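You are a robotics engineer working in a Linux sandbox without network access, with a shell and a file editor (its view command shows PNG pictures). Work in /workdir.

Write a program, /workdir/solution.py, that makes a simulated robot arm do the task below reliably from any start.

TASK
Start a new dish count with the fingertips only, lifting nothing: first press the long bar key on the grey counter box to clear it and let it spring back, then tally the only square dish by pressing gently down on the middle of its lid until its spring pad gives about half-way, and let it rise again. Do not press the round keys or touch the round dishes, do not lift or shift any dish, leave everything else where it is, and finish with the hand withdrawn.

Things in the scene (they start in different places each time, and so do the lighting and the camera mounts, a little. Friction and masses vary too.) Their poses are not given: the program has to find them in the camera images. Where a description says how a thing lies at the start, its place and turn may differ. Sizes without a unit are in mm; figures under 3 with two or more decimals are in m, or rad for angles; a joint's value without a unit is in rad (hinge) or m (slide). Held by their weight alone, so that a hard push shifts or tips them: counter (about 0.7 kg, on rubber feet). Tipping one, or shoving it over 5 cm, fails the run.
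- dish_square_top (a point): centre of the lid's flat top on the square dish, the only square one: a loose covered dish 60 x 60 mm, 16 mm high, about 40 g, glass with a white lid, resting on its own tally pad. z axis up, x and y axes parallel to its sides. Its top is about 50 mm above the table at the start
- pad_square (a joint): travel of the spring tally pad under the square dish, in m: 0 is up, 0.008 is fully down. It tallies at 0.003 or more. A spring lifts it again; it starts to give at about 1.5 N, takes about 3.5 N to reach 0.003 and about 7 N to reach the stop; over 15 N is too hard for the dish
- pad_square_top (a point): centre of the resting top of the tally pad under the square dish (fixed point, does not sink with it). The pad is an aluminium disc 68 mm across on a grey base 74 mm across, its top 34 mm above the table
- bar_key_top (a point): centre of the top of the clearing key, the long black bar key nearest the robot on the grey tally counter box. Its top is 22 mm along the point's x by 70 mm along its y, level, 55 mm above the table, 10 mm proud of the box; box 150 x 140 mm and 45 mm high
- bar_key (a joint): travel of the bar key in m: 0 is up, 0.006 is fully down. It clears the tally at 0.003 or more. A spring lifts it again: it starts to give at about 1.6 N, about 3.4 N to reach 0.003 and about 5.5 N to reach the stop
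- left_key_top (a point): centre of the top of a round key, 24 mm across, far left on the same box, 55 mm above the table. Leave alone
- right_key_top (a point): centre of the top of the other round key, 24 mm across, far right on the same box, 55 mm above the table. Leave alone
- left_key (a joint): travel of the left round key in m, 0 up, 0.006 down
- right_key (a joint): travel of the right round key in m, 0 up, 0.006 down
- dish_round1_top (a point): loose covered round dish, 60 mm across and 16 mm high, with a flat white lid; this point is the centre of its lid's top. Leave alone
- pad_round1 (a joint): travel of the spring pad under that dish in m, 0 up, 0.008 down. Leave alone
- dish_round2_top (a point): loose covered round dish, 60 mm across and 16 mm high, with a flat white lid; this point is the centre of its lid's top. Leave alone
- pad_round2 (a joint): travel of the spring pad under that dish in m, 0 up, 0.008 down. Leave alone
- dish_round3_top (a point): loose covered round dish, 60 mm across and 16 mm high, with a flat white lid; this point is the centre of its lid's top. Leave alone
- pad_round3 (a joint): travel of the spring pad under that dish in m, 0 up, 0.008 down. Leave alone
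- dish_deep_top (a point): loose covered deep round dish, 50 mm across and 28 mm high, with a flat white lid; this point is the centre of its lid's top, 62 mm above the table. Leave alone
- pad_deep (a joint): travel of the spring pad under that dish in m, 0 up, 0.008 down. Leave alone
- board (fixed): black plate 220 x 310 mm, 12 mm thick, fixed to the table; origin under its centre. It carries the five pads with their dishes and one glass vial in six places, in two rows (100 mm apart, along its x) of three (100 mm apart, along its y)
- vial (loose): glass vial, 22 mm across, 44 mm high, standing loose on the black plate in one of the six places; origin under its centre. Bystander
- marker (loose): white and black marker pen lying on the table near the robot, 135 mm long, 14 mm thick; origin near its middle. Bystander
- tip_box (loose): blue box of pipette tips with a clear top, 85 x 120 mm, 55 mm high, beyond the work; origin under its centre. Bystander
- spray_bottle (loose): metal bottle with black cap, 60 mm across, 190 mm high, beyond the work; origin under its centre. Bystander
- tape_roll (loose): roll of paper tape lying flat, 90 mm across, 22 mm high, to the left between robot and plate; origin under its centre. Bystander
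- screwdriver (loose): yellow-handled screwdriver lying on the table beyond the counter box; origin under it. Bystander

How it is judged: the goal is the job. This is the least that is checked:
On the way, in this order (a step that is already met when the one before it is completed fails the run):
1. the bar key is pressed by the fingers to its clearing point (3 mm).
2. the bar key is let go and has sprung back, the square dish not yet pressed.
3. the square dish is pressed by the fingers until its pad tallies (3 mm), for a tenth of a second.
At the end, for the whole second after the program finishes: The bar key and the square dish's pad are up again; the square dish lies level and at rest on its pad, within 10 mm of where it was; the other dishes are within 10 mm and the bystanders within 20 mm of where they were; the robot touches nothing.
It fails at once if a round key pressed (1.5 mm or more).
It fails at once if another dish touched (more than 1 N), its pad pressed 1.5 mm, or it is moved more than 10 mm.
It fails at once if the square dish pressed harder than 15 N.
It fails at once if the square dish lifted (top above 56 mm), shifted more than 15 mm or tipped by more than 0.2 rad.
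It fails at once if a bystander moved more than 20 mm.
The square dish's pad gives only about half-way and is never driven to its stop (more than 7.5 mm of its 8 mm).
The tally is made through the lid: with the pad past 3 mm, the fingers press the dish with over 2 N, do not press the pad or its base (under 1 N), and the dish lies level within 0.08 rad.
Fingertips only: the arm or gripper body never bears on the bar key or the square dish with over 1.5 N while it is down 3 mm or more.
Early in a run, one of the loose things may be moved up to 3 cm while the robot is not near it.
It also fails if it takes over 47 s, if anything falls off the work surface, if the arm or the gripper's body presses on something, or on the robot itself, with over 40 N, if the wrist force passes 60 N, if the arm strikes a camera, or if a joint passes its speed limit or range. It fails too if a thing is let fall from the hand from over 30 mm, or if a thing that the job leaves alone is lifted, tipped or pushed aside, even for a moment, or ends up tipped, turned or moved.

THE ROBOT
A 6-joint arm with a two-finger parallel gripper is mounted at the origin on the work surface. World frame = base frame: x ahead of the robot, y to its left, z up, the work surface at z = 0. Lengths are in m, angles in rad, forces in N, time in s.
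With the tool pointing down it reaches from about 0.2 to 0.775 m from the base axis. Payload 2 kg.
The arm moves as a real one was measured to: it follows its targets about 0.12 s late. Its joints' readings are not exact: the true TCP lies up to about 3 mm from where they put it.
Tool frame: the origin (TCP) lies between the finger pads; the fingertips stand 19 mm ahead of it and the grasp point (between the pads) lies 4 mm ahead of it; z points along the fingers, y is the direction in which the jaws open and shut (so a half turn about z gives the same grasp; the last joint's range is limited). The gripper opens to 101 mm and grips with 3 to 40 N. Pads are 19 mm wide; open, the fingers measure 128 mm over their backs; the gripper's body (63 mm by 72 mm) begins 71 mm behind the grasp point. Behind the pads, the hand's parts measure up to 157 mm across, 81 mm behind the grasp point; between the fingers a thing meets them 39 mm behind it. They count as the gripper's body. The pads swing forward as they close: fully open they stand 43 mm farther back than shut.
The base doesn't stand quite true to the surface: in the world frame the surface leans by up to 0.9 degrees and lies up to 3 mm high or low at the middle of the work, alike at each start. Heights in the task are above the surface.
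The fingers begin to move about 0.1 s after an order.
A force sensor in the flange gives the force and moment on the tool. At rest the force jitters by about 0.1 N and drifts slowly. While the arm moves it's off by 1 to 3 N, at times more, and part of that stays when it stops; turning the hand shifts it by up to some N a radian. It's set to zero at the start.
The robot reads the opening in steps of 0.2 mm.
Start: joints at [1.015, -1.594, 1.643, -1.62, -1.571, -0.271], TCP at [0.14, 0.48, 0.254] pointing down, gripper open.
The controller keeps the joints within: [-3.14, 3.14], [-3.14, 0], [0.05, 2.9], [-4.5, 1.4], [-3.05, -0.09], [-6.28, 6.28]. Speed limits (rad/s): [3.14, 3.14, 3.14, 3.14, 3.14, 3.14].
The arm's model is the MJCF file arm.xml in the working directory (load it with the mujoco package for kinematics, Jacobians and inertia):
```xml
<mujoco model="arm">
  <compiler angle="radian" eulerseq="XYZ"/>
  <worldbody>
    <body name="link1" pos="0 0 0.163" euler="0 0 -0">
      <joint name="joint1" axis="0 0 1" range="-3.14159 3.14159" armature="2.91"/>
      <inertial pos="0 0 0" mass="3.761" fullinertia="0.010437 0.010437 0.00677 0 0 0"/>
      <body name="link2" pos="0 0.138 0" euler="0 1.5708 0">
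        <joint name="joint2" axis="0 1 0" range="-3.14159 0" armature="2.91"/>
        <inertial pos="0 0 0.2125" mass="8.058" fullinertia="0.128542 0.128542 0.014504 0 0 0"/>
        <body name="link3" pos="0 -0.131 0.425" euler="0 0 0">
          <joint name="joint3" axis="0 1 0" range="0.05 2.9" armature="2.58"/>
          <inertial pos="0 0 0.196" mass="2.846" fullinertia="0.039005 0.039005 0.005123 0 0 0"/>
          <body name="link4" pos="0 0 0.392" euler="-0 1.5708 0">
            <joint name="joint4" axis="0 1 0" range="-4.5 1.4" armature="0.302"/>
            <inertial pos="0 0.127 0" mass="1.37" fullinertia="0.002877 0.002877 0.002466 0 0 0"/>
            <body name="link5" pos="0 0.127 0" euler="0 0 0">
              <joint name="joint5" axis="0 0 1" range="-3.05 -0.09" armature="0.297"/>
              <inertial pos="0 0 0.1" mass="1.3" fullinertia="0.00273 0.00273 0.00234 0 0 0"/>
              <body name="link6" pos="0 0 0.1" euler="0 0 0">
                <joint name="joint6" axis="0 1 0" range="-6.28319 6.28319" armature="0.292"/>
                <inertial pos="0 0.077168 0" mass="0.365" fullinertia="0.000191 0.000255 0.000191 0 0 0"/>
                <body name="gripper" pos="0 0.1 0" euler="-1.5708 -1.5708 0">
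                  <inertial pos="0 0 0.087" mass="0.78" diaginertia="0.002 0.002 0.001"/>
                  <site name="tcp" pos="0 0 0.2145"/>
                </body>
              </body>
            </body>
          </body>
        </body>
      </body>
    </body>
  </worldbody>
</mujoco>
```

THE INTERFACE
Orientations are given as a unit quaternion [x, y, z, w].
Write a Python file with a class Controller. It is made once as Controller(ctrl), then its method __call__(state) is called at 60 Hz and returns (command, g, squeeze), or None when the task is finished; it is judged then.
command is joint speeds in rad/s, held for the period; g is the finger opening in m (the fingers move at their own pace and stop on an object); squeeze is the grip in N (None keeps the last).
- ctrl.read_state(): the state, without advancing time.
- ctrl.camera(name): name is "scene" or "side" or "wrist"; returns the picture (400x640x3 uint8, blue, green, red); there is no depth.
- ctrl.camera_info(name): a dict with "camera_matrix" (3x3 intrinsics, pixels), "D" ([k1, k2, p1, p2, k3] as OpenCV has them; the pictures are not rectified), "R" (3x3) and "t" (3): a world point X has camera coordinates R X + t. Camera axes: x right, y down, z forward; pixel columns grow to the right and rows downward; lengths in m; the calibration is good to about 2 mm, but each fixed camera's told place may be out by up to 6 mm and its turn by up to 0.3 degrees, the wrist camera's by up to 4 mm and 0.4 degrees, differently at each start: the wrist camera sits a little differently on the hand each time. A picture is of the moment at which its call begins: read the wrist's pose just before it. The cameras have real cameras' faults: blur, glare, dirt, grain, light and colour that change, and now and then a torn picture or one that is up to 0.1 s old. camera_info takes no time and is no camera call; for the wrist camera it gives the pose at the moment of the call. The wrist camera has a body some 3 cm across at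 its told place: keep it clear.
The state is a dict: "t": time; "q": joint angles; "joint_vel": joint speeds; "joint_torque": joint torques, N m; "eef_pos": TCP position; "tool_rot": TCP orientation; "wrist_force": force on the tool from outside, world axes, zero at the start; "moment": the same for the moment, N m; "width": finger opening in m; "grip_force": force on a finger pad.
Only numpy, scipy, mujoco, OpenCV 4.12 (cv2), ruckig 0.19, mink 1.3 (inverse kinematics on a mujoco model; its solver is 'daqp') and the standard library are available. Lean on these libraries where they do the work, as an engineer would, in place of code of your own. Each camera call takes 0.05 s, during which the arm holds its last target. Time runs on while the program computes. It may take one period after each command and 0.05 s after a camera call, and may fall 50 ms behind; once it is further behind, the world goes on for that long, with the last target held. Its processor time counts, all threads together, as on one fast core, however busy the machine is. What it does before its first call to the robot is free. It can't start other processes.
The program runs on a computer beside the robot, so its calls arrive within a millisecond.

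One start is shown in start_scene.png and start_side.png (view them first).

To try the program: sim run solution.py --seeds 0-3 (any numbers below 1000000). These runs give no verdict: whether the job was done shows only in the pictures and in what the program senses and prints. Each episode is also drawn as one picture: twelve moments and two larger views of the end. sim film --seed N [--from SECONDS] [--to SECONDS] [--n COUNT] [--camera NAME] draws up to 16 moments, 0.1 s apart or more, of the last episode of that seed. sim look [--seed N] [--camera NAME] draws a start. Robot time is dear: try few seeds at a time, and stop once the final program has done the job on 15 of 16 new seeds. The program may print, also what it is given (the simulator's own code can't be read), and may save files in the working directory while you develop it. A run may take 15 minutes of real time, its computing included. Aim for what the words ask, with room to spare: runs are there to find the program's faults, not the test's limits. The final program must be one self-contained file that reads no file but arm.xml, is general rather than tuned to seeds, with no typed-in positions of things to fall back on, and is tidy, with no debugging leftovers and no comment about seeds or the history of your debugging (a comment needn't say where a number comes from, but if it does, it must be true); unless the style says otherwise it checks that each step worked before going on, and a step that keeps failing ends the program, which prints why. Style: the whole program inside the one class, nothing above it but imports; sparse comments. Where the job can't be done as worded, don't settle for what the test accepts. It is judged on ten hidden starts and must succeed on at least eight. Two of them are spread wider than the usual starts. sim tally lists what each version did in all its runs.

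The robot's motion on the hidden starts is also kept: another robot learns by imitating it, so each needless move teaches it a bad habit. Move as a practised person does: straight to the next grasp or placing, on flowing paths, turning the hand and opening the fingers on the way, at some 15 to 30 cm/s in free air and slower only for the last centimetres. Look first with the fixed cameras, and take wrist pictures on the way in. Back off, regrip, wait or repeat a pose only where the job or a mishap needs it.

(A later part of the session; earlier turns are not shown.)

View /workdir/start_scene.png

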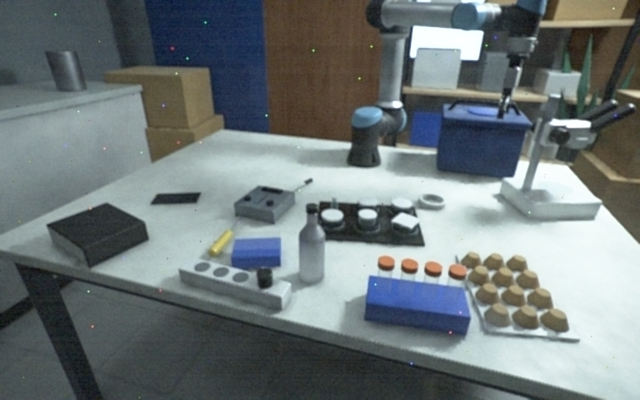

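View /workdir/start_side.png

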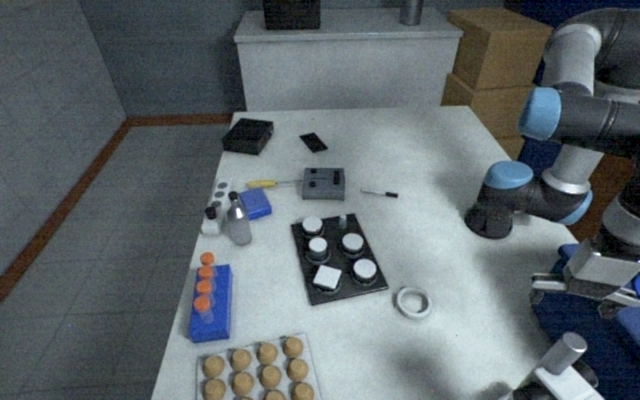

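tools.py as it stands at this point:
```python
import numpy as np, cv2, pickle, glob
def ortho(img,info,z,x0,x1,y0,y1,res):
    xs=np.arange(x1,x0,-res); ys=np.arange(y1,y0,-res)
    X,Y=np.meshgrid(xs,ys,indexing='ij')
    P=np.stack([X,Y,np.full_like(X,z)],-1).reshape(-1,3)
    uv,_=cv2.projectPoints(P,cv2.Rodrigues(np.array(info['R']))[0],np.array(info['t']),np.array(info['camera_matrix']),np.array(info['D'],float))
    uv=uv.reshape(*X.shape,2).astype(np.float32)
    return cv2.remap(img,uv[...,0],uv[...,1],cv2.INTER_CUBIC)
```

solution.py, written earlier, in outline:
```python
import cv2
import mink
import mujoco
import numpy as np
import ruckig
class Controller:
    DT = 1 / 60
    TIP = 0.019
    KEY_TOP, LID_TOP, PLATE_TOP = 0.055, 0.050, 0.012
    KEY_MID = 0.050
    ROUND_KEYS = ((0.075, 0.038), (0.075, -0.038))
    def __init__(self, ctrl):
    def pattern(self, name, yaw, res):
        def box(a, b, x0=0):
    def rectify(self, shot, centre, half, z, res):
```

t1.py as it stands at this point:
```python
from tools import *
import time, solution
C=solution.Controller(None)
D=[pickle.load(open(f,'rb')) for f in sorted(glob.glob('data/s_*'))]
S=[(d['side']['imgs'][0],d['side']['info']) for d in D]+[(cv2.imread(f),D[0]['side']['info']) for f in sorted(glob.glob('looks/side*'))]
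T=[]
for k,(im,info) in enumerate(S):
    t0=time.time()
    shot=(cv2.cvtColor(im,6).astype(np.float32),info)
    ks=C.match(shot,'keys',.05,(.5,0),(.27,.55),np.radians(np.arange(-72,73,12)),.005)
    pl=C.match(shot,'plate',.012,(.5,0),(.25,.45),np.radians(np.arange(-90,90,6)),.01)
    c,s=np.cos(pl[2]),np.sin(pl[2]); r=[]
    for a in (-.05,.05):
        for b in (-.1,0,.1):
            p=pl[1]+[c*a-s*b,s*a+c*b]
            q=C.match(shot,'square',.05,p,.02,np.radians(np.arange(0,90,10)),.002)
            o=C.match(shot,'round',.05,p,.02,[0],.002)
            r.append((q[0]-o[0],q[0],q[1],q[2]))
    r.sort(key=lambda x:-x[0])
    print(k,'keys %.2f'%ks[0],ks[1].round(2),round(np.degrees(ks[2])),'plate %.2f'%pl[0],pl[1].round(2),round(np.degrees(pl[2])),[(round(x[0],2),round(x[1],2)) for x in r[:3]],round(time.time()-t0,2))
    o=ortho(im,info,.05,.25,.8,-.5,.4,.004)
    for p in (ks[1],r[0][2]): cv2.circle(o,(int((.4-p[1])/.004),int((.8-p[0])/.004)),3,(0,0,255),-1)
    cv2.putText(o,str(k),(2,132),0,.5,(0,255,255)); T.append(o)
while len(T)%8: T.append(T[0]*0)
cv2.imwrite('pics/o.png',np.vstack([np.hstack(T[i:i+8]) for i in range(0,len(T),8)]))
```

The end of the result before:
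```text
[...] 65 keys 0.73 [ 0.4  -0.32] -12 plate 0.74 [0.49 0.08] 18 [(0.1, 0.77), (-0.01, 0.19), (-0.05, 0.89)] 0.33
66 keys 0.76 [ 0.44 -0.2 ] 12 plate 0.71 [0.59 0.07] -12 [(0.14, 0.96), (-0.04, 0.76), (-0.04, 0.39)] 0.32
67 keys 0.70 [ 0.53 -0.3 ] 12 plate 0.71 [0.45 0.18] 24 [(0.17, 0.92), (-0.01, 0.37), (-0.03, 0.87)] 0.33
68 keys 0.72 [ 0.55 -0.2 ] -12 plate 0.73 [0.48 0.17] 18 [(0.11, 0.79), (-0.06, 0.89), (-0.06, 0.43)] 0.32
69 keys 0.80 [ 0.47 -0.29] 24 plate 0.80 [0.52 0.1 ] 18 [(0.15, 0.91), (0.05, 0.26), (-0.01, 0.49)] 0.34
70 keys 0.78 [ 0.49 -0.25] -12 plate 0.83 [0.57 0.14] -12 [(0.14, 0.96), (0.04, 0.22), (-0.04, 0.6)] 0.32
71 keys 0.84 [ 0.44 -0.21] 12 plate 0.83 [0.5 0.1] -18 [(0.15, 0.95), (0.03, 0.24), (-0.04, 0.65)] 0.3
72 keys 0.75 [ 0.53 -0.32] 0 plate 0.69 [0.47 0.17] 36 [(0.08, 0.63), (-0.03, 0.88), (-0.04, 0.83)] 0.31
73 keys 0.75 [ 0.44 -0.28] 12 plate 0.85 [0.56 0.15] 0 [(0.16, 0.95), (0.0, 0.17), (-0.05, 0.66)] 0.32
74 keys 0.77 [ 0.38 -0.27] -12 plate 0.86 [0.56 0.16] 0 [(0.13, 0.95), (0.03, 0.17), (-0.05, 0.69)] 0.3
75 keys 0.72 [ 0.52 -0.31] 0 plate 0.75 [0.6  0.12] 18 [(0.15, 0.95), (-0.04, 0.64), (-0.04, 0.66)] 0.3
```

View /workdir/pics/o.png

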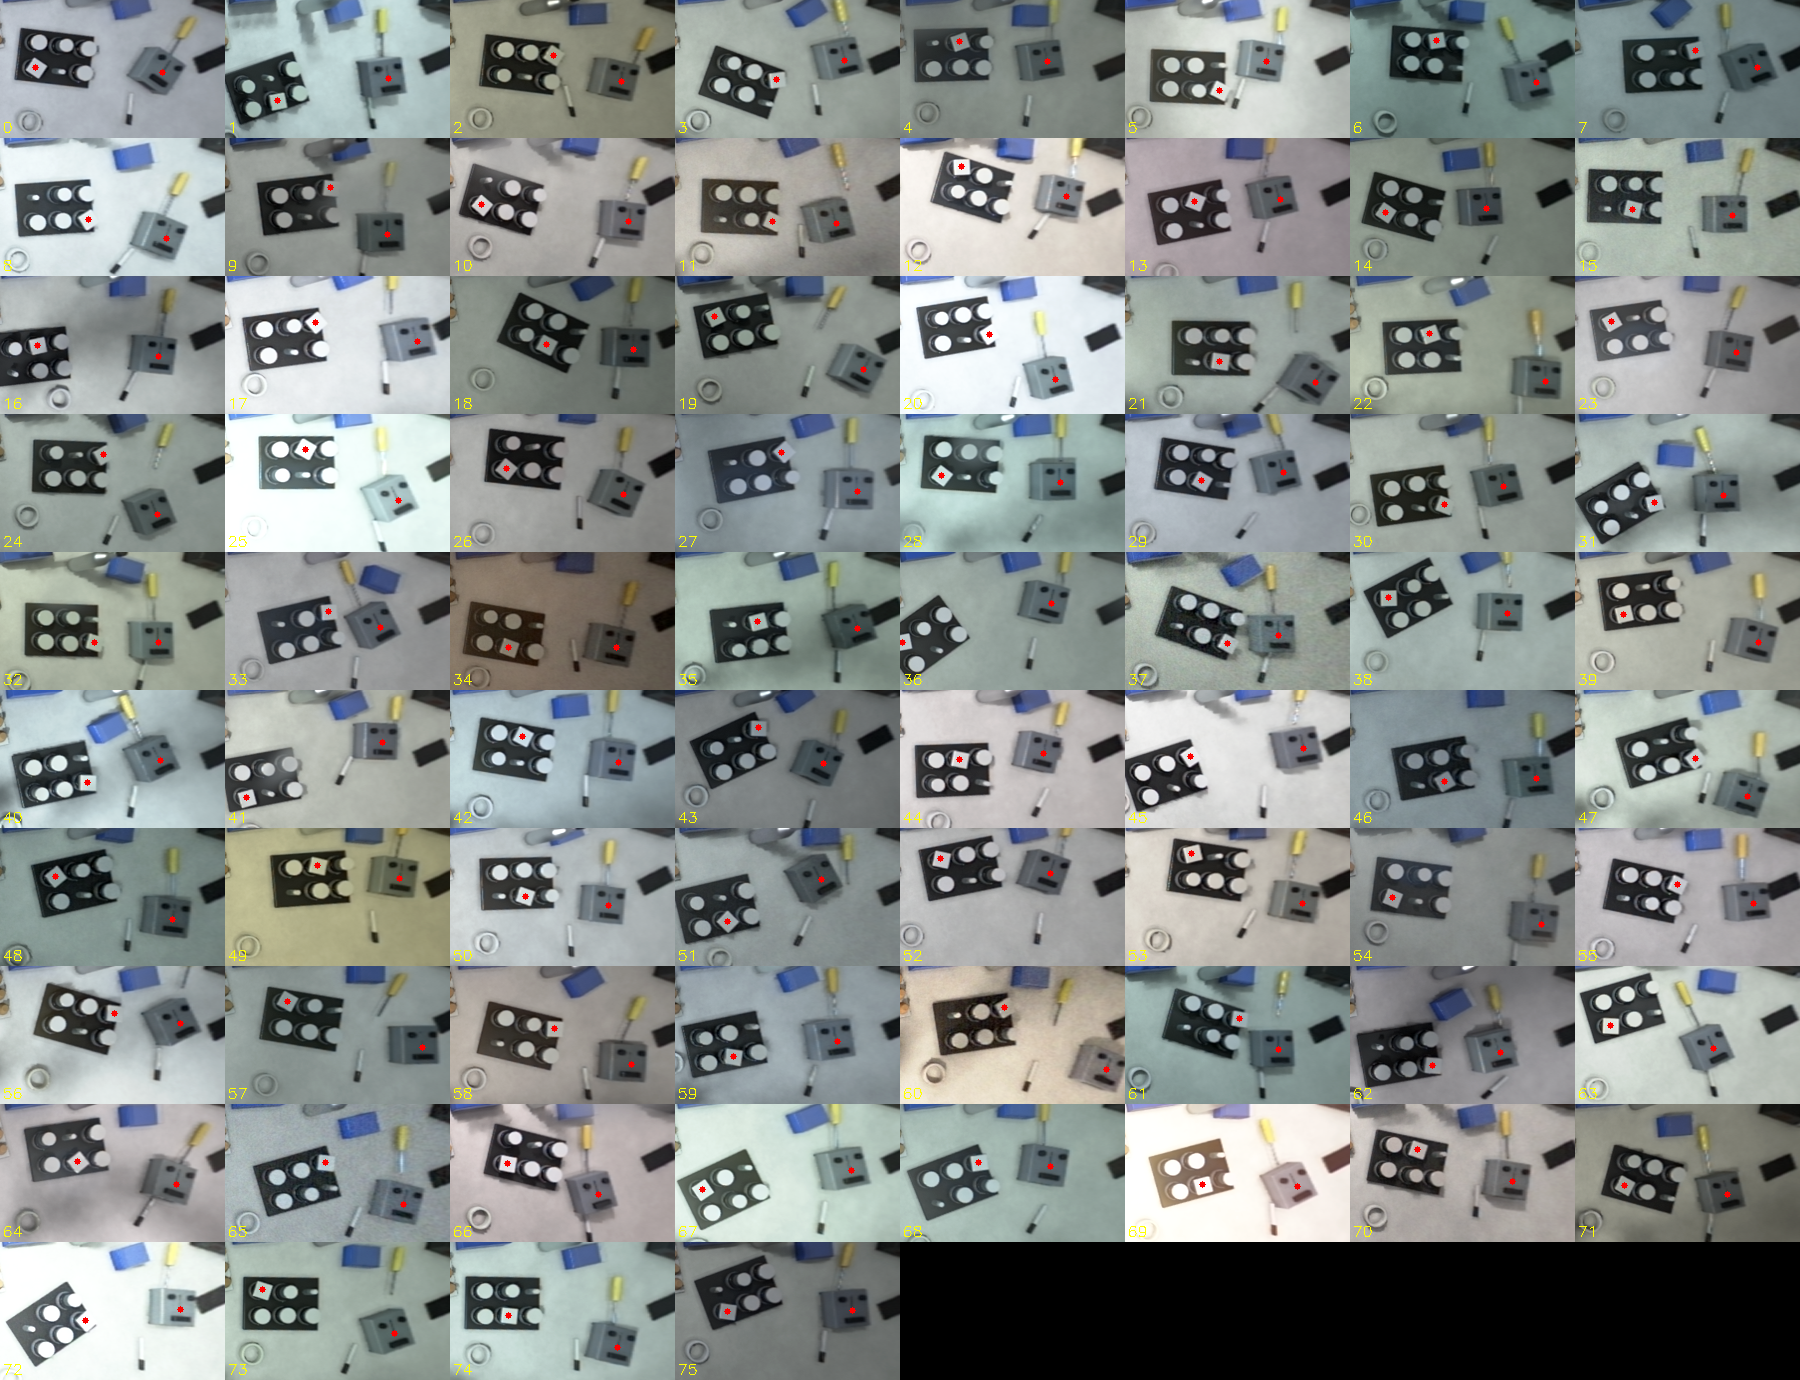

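```bash
cd /workdir; cat > exp1.py <<'E'
import pickle, time
exec(open('solution.py').read().replace('class Controller','class Base'))
class Controller(Base):
    def __init__(s, ctrl):
        Base.__init__(s,ctrl)
        s.model=mujoco.MjModel.from_xml_path('arm.xml')
        s.arm=mink.Configuration(s.model)
        s.task=mink.FrameTask('tcp','site',1.0,1.0)
        s.log=[]; s.shots=[]; s.script=s.job(); s.tag=''
    def __call__(s,st):
        s.st=st
        c=next(s.script,None)
        s.log.append(dict(st,ref=s.pose.copy(),qc=s.arm.q.copy(),tag=s.tag))
        if c is None:
            fn='data/e_%d.pkl'%(time.time()*1000%1e8); pickle.dump((s.log,s.shots),open(fn,'wb')); print(fn); return None
        return c,0.0,20.
    def shoot(s,n):
        st=s.ctrl.read_state(); info=s.ctrl.camera_info(n); im=s.ctrl.camera(n)
        s.shots.append((n,s.tag,st,info,im)); return cv2.cvtColor(im,6).astype(np.float32),info
    def step(s,goal,vmax,amax):
        i=s.inp; i.target_position=list(goal); i.max_velocity=list(vmax); i.max_acceleration=list(amax); i.max_jerk=[a*6 for a in amax]
        s.done=s.otg.update(i,s.out)==ruckig.Result.Finished; s.out.pass_to_input(i)
        s.pose=np.array(s.out.new_position); x,y,z,a=s.pose
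        R=mink.SO3.from_rpy_radians(np.pi,0,a)
        s.task.set_target(mink.SE3.from_rotation_and_translation(R,np.array([x,y,z+s.TIP])))
        v=mink.solve_ik(s.arm,[s.task],s.DT,'daqp',1e-9); s.arm.integrate_inplace(v,s.DT); return v
    def go(s,goal,vz=.15,pics=()):
        pics=list(pics); s.done=False
        while not s.done:
            if pics and s.st['eef_pos'][2]-s.TIP<pics[0]: pics.pop(0); s.shoot('wrist')
            yield s.step(goal,[.25,.25,vz,1],[.5,.5,.5,2])
    def wait(s,n):
        for _ in range(n): yield np.zeros(6)
    def job(s):
        s.arm.update(s.st['q']); T=s.arm.get_transform_frame_to_world('tcp','site'); R=T.rotation().as_matrix()
        s.pose=np.r_[T.translation()-[0,0,s.TIP],np.arctan2(R[1,0],R[0,0])]
        s.otg=ruckig.Ruckig(4,s.DT); s.inp=ruckig.InputParameter(4); s.out=ruckig.OutputParameter(4); s.inp.current_position=list(s.pose)
        shot=s.shoot('side'); s.shoot('scene'); s.shoot('wrist')
        ks=s.match(shot,'keys',.05,(.5,0),(.27,.55),np.radians(np.arange(-72,73,12)),.005)
        ks=s.match(shot,'keys',.05,ks[1],.01,ks[2]+np.radians(np.arange(-9,10,3)),.002)
        pl=s.match(shot,'plate',.012,(.5,0),(.25,.45),np.radians(np.arange(-90,90,6)),.01)
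        c,n=np.cos(pl[2]),np.sin(pl[2]); r=[]
        for a in (-.05,.05):
            for b in (-.1,0,.1):
                p=pl[1]+[c*a-n*b,n*a+c*b]
                q=s.match(shot,'square',.05,p,.02,np.radians(np.arange(0,90,10)),.002); o=s.match(shot,'round',.05,p,.02,[0],.002)
                if q[0]>.5: r.append((q[0]-o[0],q))
        sq=max(r,key=lambda x:x[0])[1]
        print(ks,sq)
        yaw=ks[2]; first=True
        for name,t,top,v in (('keys',ks,.055,.015),('square',sq,.05,.008)):
            s.tag=name+'_go'
            yield from s.go([*t[1],.235 if first else .19,yaw]); first=False
            yield from s.wait(12)
            w=s.match(s.shoot('wrist'),name,.05,t[1],.04,t[2]+np.radians(np.arange(-9,10,3)),.001); print(w)
            p=w[1]-(0.035*np.array([np.cos(w[2]),np.sin(w[2])]) if name=='keys' else 0)
            s.tag=name+'_down'
            yield from s.go([*p,top+.013,yaw],.1,[top+h for h in (.12,.09,.06,.04,.025)])
            s.tag=name+'_wait'
            yield from s.wait(30); s.shoot('wrist')
            f0=np.mean([l['wrist_force'][2] for l in s.log[-10:]])
            s.tag=name+'_press'
            while np.mean([l['wrist_force'][2] for l in s.log[-3:]])-f0<4 and s.pose[2]>top-.014:
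                yield s.step([*p,top-.015,yaw],[.1,.1,v,1],[.5]*4)
            s.tag=name+'_hold'
            yield from s.go(s.pose.copy(),v); yield from s.wait(30); s.shoot('wrist')
            s.tag=name+'_rel'
            yield from s.go([*p,top+.013,yaw],.02); yield from s.wait(20)
            s.tag=name+'_up'
            yield from s.go([*p,.13,yaw])
E
sim run exp1.py --seeds 0-1
```

```text
seed 0: ran (22.35 s)
  peaks (forces smoothed over 0.04 s; joint_speed as a share of its limit): {'wrist_N': 13.54, 'joint_speed': 0.26}
  printed:
    (0.7862030863761902, array([ 0.562, -0.282]), np.float64(0.26179938779914946)) (0.7700561881065369, array([ 0.48065113, -0.0065565 ]), np.float64(0.17453292519943295))
    (0.6977171301841736, array([ 0.577, -0.295]), np.float64(0.26179938779914946))
    (0.9781081080436707, array([ 0.48065113, -0.0175565 ]), np.float64(0.12217304763960306))
    data/e_16530287.pkl
seed 1: ran (22.22 s)
  peaks (forces smoothed over 0.04 s; joint_speed as a share of its limit): {'wrist_N': 5.39, 'joint_speed': 0.27}
  printed:
    (0.7514822483062744, array([ 0.485, -0.255]), np.float64(0.15707963267948966)) (0.9452571272850037, array([0.39644717, 0.18854915]), np.float64(0.17453292519943295))
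    (0.7030715942382812, array([ 0.473, -0.238]), np.float64(0.15707963267948966))
    (0.9687332510948181, array([0.39544717, 0.19254915]), np.float64(0.17453292519943295))
    data/e_16532827.pkl
seed 0 drawn, picture: /workdir/pics/film_6_0.png
seed 1 drawn, picture: /workdir/pics/film_6_1.png
2 run
```

```bash
cd /workdir; cat >> tools.py <<'E'
def plot(series,t,w=900,h=220,title=''):
    im=np.full((h,w,3),255,np.uint8); lo=min(np.min(s) for s in series); hi=max(np.max(s) for s in series)+1e-9
    st=10**np.floor(np.log10((hi-lo)/2)); st*=2 if (hi-lo)/st>10 else 1
    Y=lambda v:(h-10-(v-lo)/(hi-lo)*(h-20)); X=lambda v:(40+(v-t[0])/(t[-1]-t[0])*(w-45))
    for g in np.arange(np.ceil(lo/st)*st,hi,st): cv2.line(im,(40,int(Y(g))),(w,int(Y(g))),(220,)*3); cv2.putText(im,'%.3g'%g,(0,int(Y(g))+3),0,.35,0)
    for g in np.arange(np.ceil(t[0]),t[-1],1): cv2.line(im,(int(X(g)),0),(int(X(g)),h),(220,)*3); cv2.putText(im,'%d'%g,(int(X(g)),h-2),0,.35,0)
    for s,c in zip(series,[(0,0,220),(0,150,0),(220,0,0),(0,0,0)]): cv2.polylines(im,[np.c_[X(t),Y(s)].astype(np.int32)],False,c,1,cv2.LINE_AA)
    cv2.putText(im,title,(50,14),0,.45,0); return im
E
python -c "
from tools import *
cols=[];W=[]
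for f in sorted(glob.glob('data/e_*')):
    L,S=pickle.load(open(f,'rb'))
    g=lambda k:np.array([l[k] for l in L]); t=g('t');F=g('wrist_force');z=g('eef_pos')[:,2]-.019;ref=g('ref');tag=g('tag')
    r=[plot(F.T,t,title='F')]
    for n in ('keys','square'):
        m=np.isin(tag,[n+k for k in ('_wait','_press','_hold','_rel')])
        r+=[plot(F[m].T,t[m],title=n),plot([z[m]*1e3,ref[m,2]*1e3],t[m])]
    r.append(plot([np.linalg.norm(np.diff(g('eef_pos'),axis=0),axis=1)/np.diff(t)],t[1:]))
    cols.append(np.vstack(r)); print(np.abs(g('q')-g('qc'))[-1], g('width')[-1], g('grip_force')[-1],t[:3])
    W+=[cv2.convertScaleAbs(s[4],alpha=110/s[4].mean())[40:330,150:490] for s in S[3:]]
    print(len(S))
cv2.imwrite('pics/o.png',np.hstack(cols))
cv2.imwrite('pics/o2.png',np.vstack([np.hstack(W[i:i+4]) for i in range(0,16,4)]))
cv2.imwrite('pics/o3.png',np.vstack([np.hstack(W[i:i+4]) for i in range(16,32,4)]))
"
```

View /workdir/pics/o.png

View /workdir/pics/o2.png

View /workdir/pics/o3.png

View /workdir/pics/film_6_0.png

```text
[9.82032737e-06 8.92538528e-04 2.35299330e-03 3.81987354e-03
 6.74440018e-06 3.75349245e-05] -0.0 0.0 [0.     0.1667 0.1833]
19
[2.60838364e-05 9.30332800e-04 2.47231568e-03 3.96302486e-03
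 7.34607659e-06 1.95668917e-06] -0.0 0.0 [0.     0.1667 0.1833]
19
```

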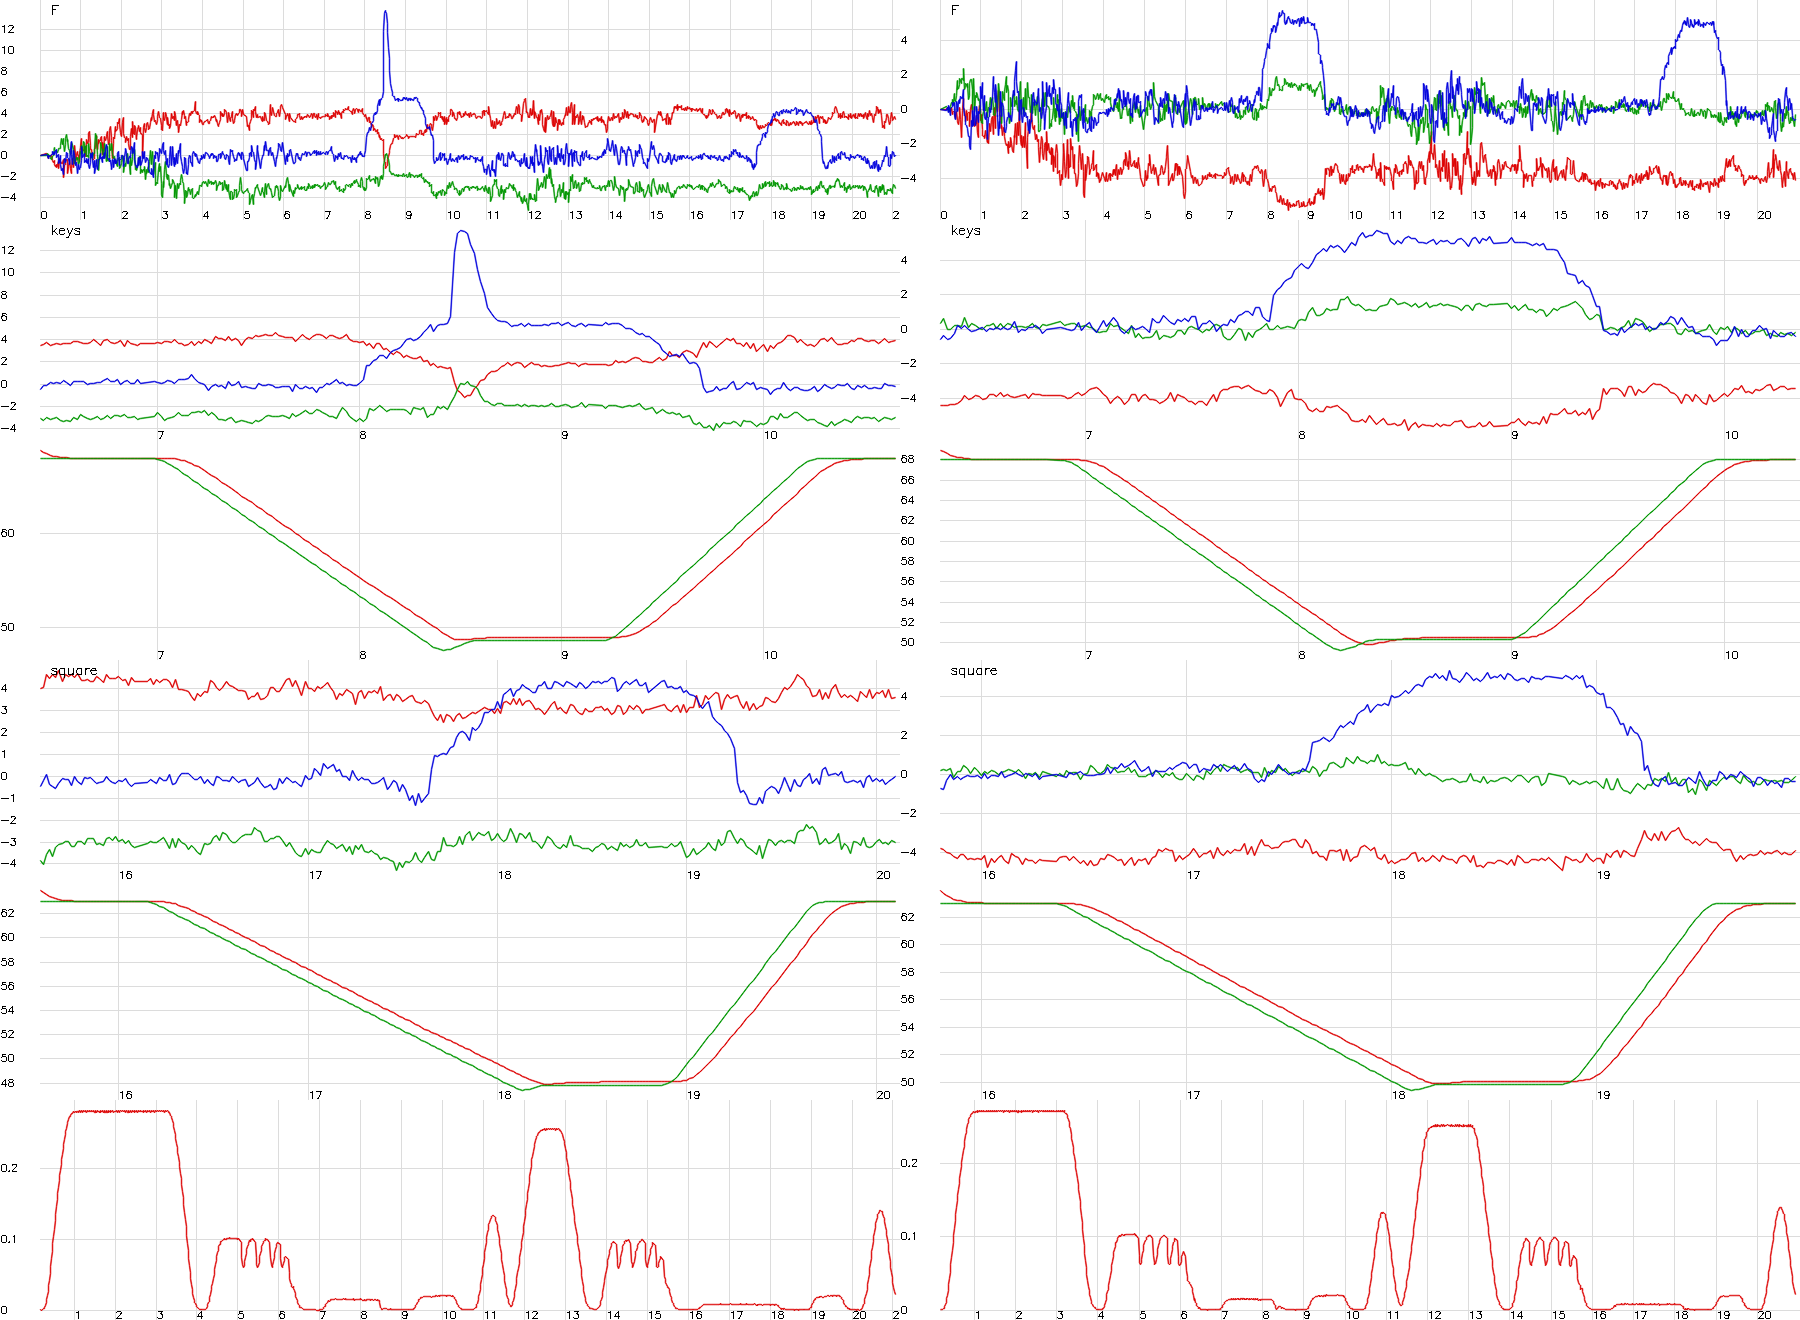

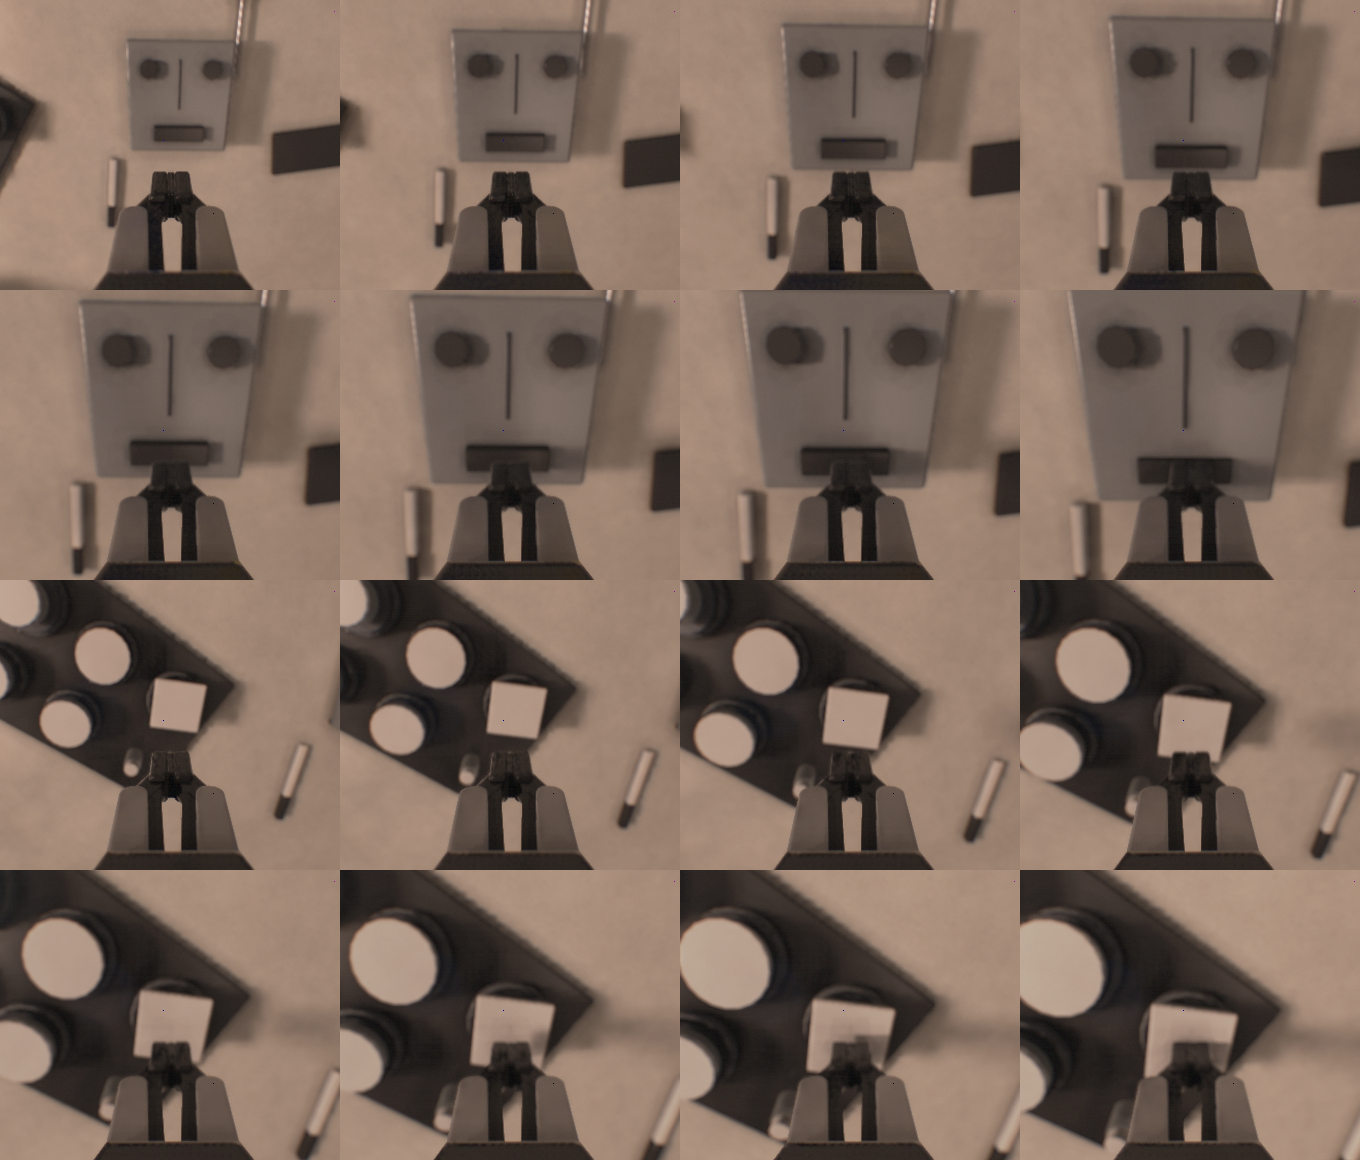

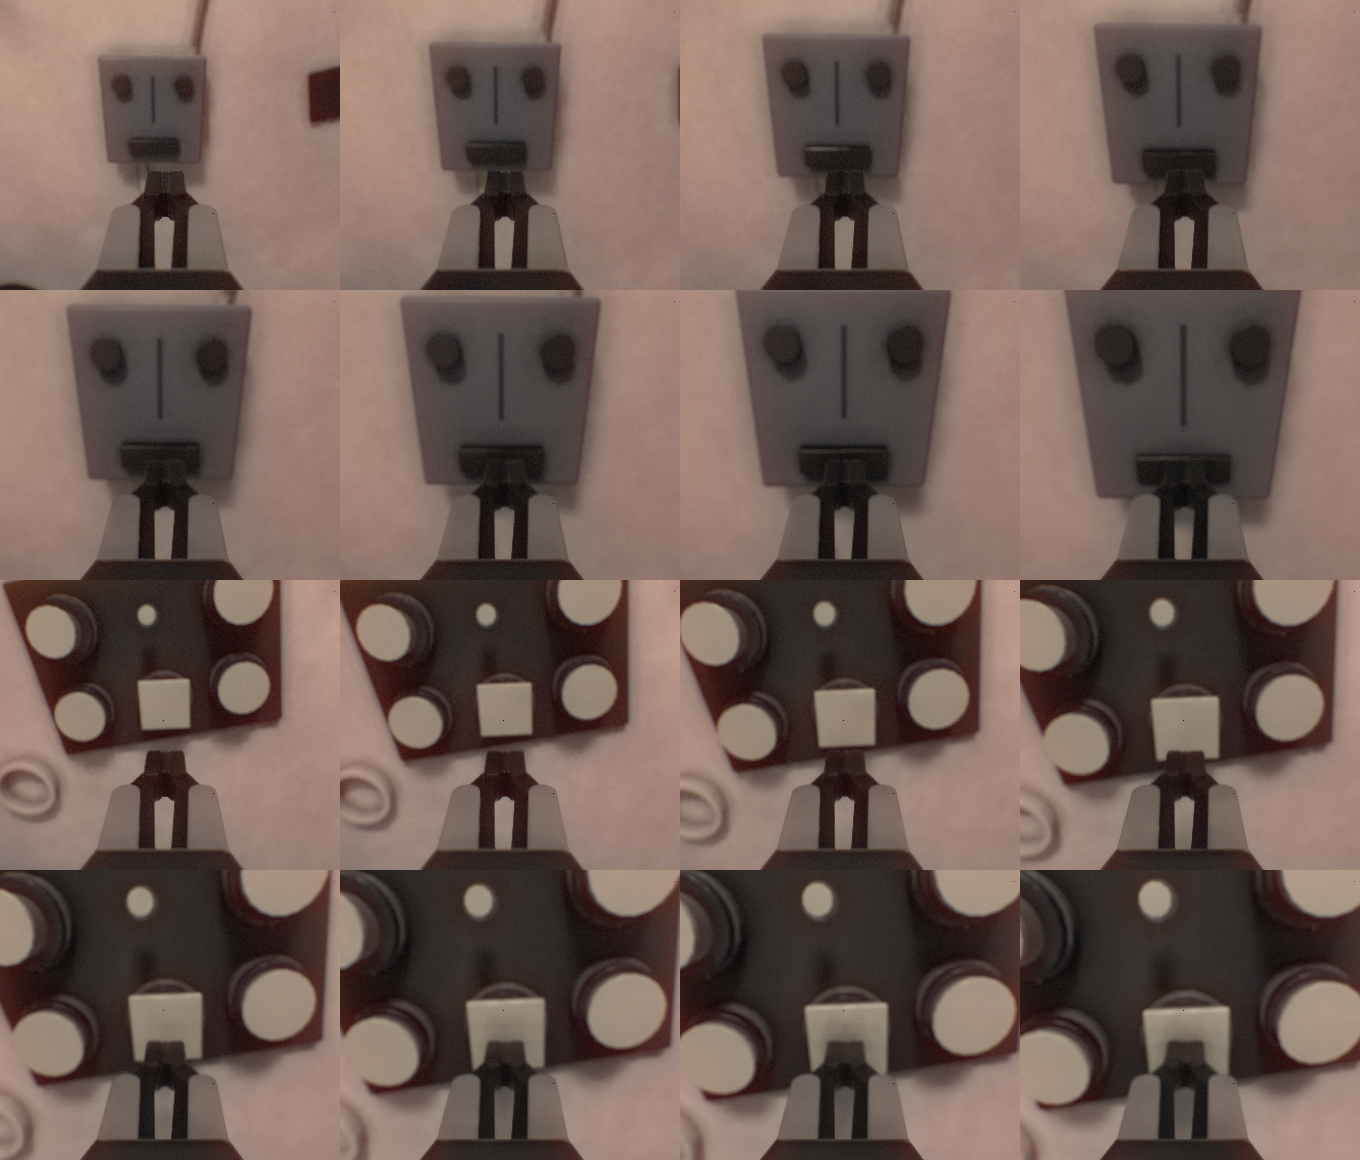

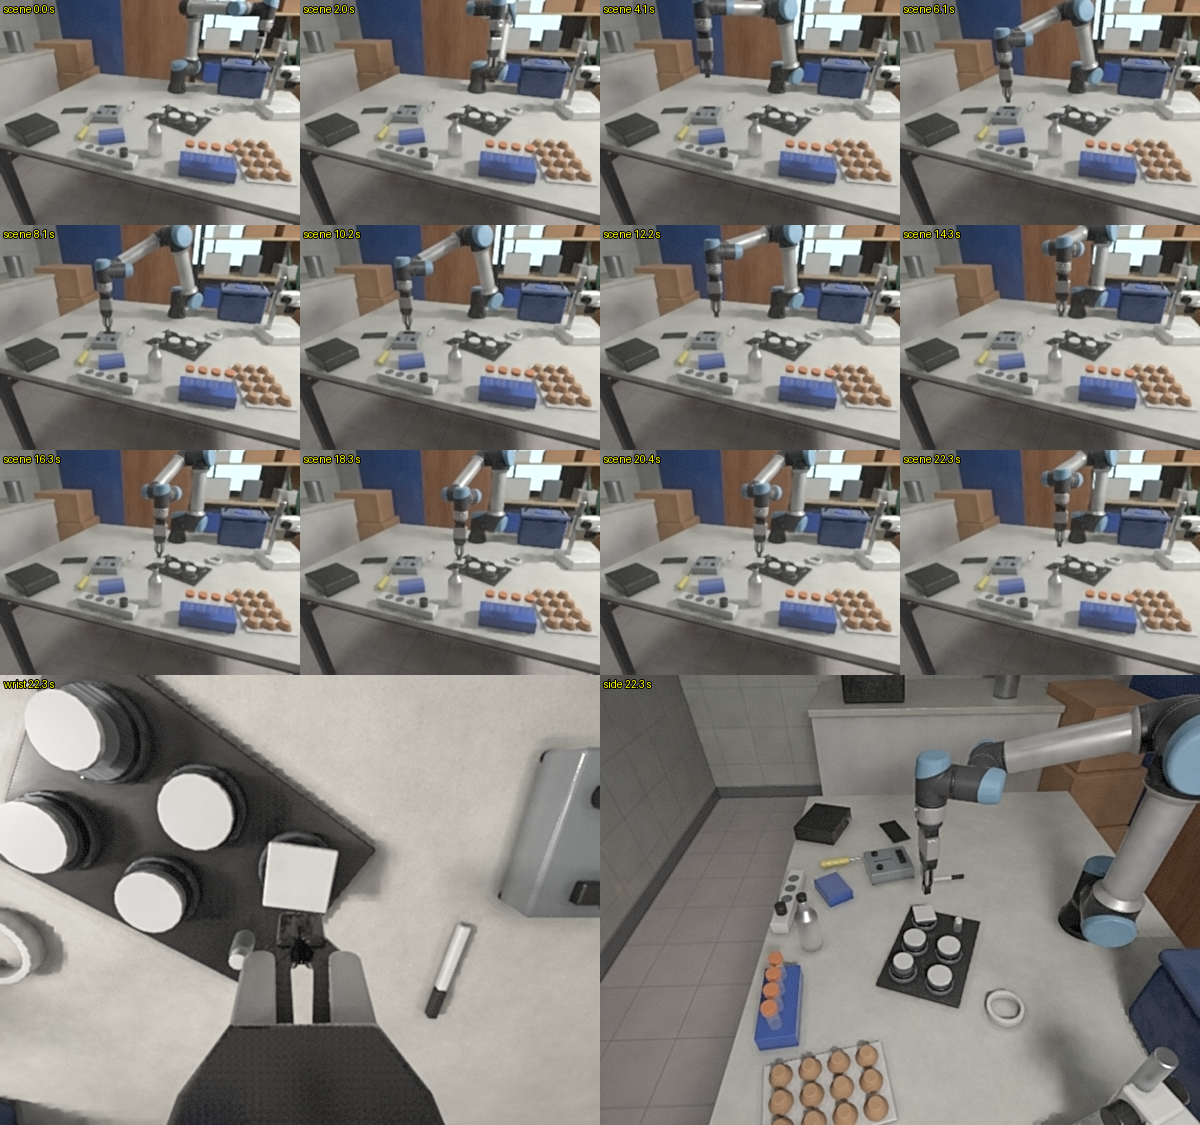

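```bash
cd /workdir; cat > t2.py <<'E'
from tools import *
import solution
from scipy.optimize import minimize
C=solution.Controller(None)
np.set_printoptions(precision=4,suppress=True,linewidth=150)
P=[]
for f in sorted(glob.glob('data/e_*')):
    L,S=pickle.load(open(f,'rb'))
    g=lambda k:np.array([l[k] for l in L]); t=g('t');F=g('wrist_force');z=g('eef_pos')[:,2]-.019;tag=g('tag'); ref=g('ref')
    d=np.diff(t); print('gaps',[(round(t[i],2),round(d[i],3)) for i in np.where(d>.02)[0]])
    for n in ('keys','square'):
        m=np.isin(tag,[n+k for k in ('_press','_hold','_rel')])
        im=np.full((400,600,3),255,np.uint8)
        for k in range(44,70): cv2.line(im,((k-44)*23,0),((k-44)*23,400),(220,)*3); cv2.putText(im,str(k),((k-44)*23,395),0,.3,0)
        for k in range(-2,8): cv2.line(im,(0,320-40*k),(600,320-40*k),(220,)*3)
        for zz,ff,tg in zip(z[m],F[m,2],tag[m]): cv2.circle(im,(int((zz*1e3-44)*23),int(320-40*ff)),2,{'ess':(0,0,255),'old':(0,150,0),'rel':(255,0,0)}[tg[-3:]],-1)
        P.append(im)
        c=ref[m][0,:2]
        for s in S[3:]:
            if not s[1].startswith(n): continue
            shot=(cv2.cvtColor(s[4],6).astype(np.float32),s[3])
            if n=='square':
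                r=C.match(shot,n,.05,c,.03,np.radians(np.arange(0,90,3)),.001); print(s[1],round(s[2]['eef_pos'][2]-.069,3),round(r[0],2),(r[1]-c)*1e3,np.degrees(r[2]).round(), C.match(shot,'round',.05,c,.03,[0],.001)[0])
            else:
                v,o=C.rectify(shot,c+[.04,0],.075,.05,.0005); v=cv2.GaussianBlur(v,(0,0),2)
                th=.68*np.median(v); k,lab,st,ce=cv2.connectedComponentsWithStats((v<th).astype(np.uint8))
                b=[(o+ce[i][::-1]*.0005,st[i,4]*.25) for i in range(1,k) if st[i,4]>300]
                a=ref[m][0,3]; R=np.array([[np.cos(a),np.sin(a)],[-np.sin(a),np.cos(a)]])
                print(s[1],round(s[2]['eef_pos'][2]-.074,3),[((R@(p-c)*1e3).round(1).tolist(),int(A)) for p,A in b])
                if s[1]=='keys_go': cv2.imwrite('pics/k%d.png'%len(P),cv2.convertScaleAbs(v,alpha=3))
cv2.imwrite('pics/o.png',np.vstack([np.hstack(P[:2]),np.hstack(P[2:])]))
E
python t2.py
```

View /workdir/pics/o.png

```text
gaps [(np.float64(0.0), np.float64(0.167)), (np.float64(4.07), np.float64(0.067)), (np.float64(5.02), np.float64(0.067)), (np.float64(5.37), np.float64(0.067)), (np.float64(5.72), np.float64(0.067)), (np.float64(5.97), np.float64(0.067)), (np.float64(6.17), np.float64(0.067)), (np.float64(6.92), np.float64(0.067)), (np.float64(9.13), np.float64(0.067)), (np.float64(13.63), np.float64(0.067)), (np.float64(14.18), np.float64(0.067)), (np.float64(14.53), np.float64(0.067)), (np.float64(14.88), np.float64(0.067)), (np.float64(15.13), np.float64(0.067)), (np.float64(15.33), np.float64(0.067)), (np.float64(16.08), np.float64(0.067)), (np.float64(18.8), np.float64(0.067))]
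keys_go 0.18 [([-2.5, 1.2], 1749), ([82.7, 36.9], 668), ([82.2, -41.7], 538)]
keys_down 0.12 [([-2.7, 1.2], 1775), ([82.2, 36.2], 709), ([81.9, -41.8], 540)]
keys_down 0.09 [([-34.4, -4.3], 168), ([-2.8, 1.2], 1798), ([82.1, 36.1], 703), ([81.8, -42.0], 547)]
keys_down 0.06 [([-27.9, -0.1], 642), ([-3.1, 1.2], 1871), ([82.0, 36.2], 700), ([81.7, -42.4], 547)]
keys_down 0.039 [([-10.1, -0.2], 2685), ([82.0, 36.4], 704), ([81.5, -42.2], 550)]
keys_down 0.024 [([-10.8, -1.1], 2766), ([81.9, 36.1], 706), ([81.5, -42.2], 544)]
keys_wait 0.013 [([-11.0, -1.6], 2845), ([82.0, 36.3], 719), ([81.5, -42.6], 561)]
keys_hold -0.006 [([-10.4, -1.5], 2665), ([60.5, 0.6], 96), ([82.0, 36.2], 725), ([81.4, -42.6], 572)]
square_go 0.14 0.98 [ 0. -0.] 6.0 0.8208574652671814
square_down 0.12 0.97 [ 0. -0.] 6.0 0.8203639388084412
square_down 0.09 0.97 [ 0. -0.] 6.0 0.8139835000038147
square_down 0.06 0.91 [ 1. -0.] 6.0 0.8008435368537903
square_down 0.039 0.81 [ 1. -0.] 9.0 0.7004684209823608
square_down 0.024 0.74 [ 1. -0.] 9.0 0.6416859030723572
square_wait 0.013 0.66 [3. 1.] 9.0 0.6027954816818237
square_hold -0.002 0.58 [12.  2.] 12.0 0.5863613486289978
gaps [(np.float64(0.0), np.float64(0.167)), (np.float64(3.97), np.float64(0.067)), (np.float64(4.92), np.float64(0.067)), (np.float64(5.27), np.float64(0.067)), (np.float64(5.62), np.float64(0.067)), (np.float64(5.87), np.float64(0.067)), (np.float64(6.07), np.float64(0.067)), (np.float64(6.82), np.float64(0.067)), (np.float64(8.92), np.float64(0.067)), (np.float64(13.85), np.float64(0.067)), (np.float64(14.4), np.float64(0.067)), (np.float64(14.75), np.float64(0.067)), (np.float64(15.1), np.float64(0.067)), (np.float64(15.35), np.float64(0.067)), (np.float64(15.55), np.float64(0.067)), (np.float64(16.3), np.float64(0.067)), (np.float64(18.77), np.float64(0.067))]
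keys_go 0.18 [([-5.7, 0.2], 2376), ([78.7, 40.0], 549), ([78.3, -39.4], 637)]
keys_down 0.12 [([-10.0, -1.1], 2981), ([78.0, 40.0], 623), ([77.7, -39.2], 668)]
keys_down 0.09 [([-11.0, -1.5], 2889), ([78.2, 40.3], 635), ([77.5, -39.1], 663)]
keys_down 0.06 [([-9.5, 0.6], 3088), ([78.1, 40.3], 652), ([77.8, -39.0], 672)]
keys_down 0.039 [([-9.9, 0.2], 3131), ([78.3, 40.3], 641), ([77.9, -39.0], 691)]
keys_down 0.024 [([-10.2, 0.6], 3194), ([78.3, 40.6], 648), ([78.1, -39.0], 701)]
keys_wait 0.013 [([-9.9, 1.4], 3167), ([78.6, 40.7], 646), ([78.1, -39.0], 722)]
keys_hold -0.004 [([-8.7, 1.9], 2781), ([60.0, 2.3], 113), ([78.8, 40.8], 719), ([78.2, -39.0], 734)]
square_go 0.14 0.97 [0. 0.] 12.0 0.8088260293006897
square_down 0.12 0.97 [0. 0.] 12.0 0.8081822991371155
square_down 0.09 0.97 [0. 0.] 12.0 0.8015586733818054
square_down 0.06 0.92 [1. 0.] 12.0 0.8040542602539062
square_down 0.039 0.83 [1. 0.] 12.0 0.7338031530380249
square_down 0.024 0.77 [2. 0.] 9.0 0.6752380132675171
square_wait 0.013 0.71 [7. 1.] 9.0 0.6404913663864136
square_hold 0.0 0.67 [13.  2.] 9.0 0.6416527628898621
```

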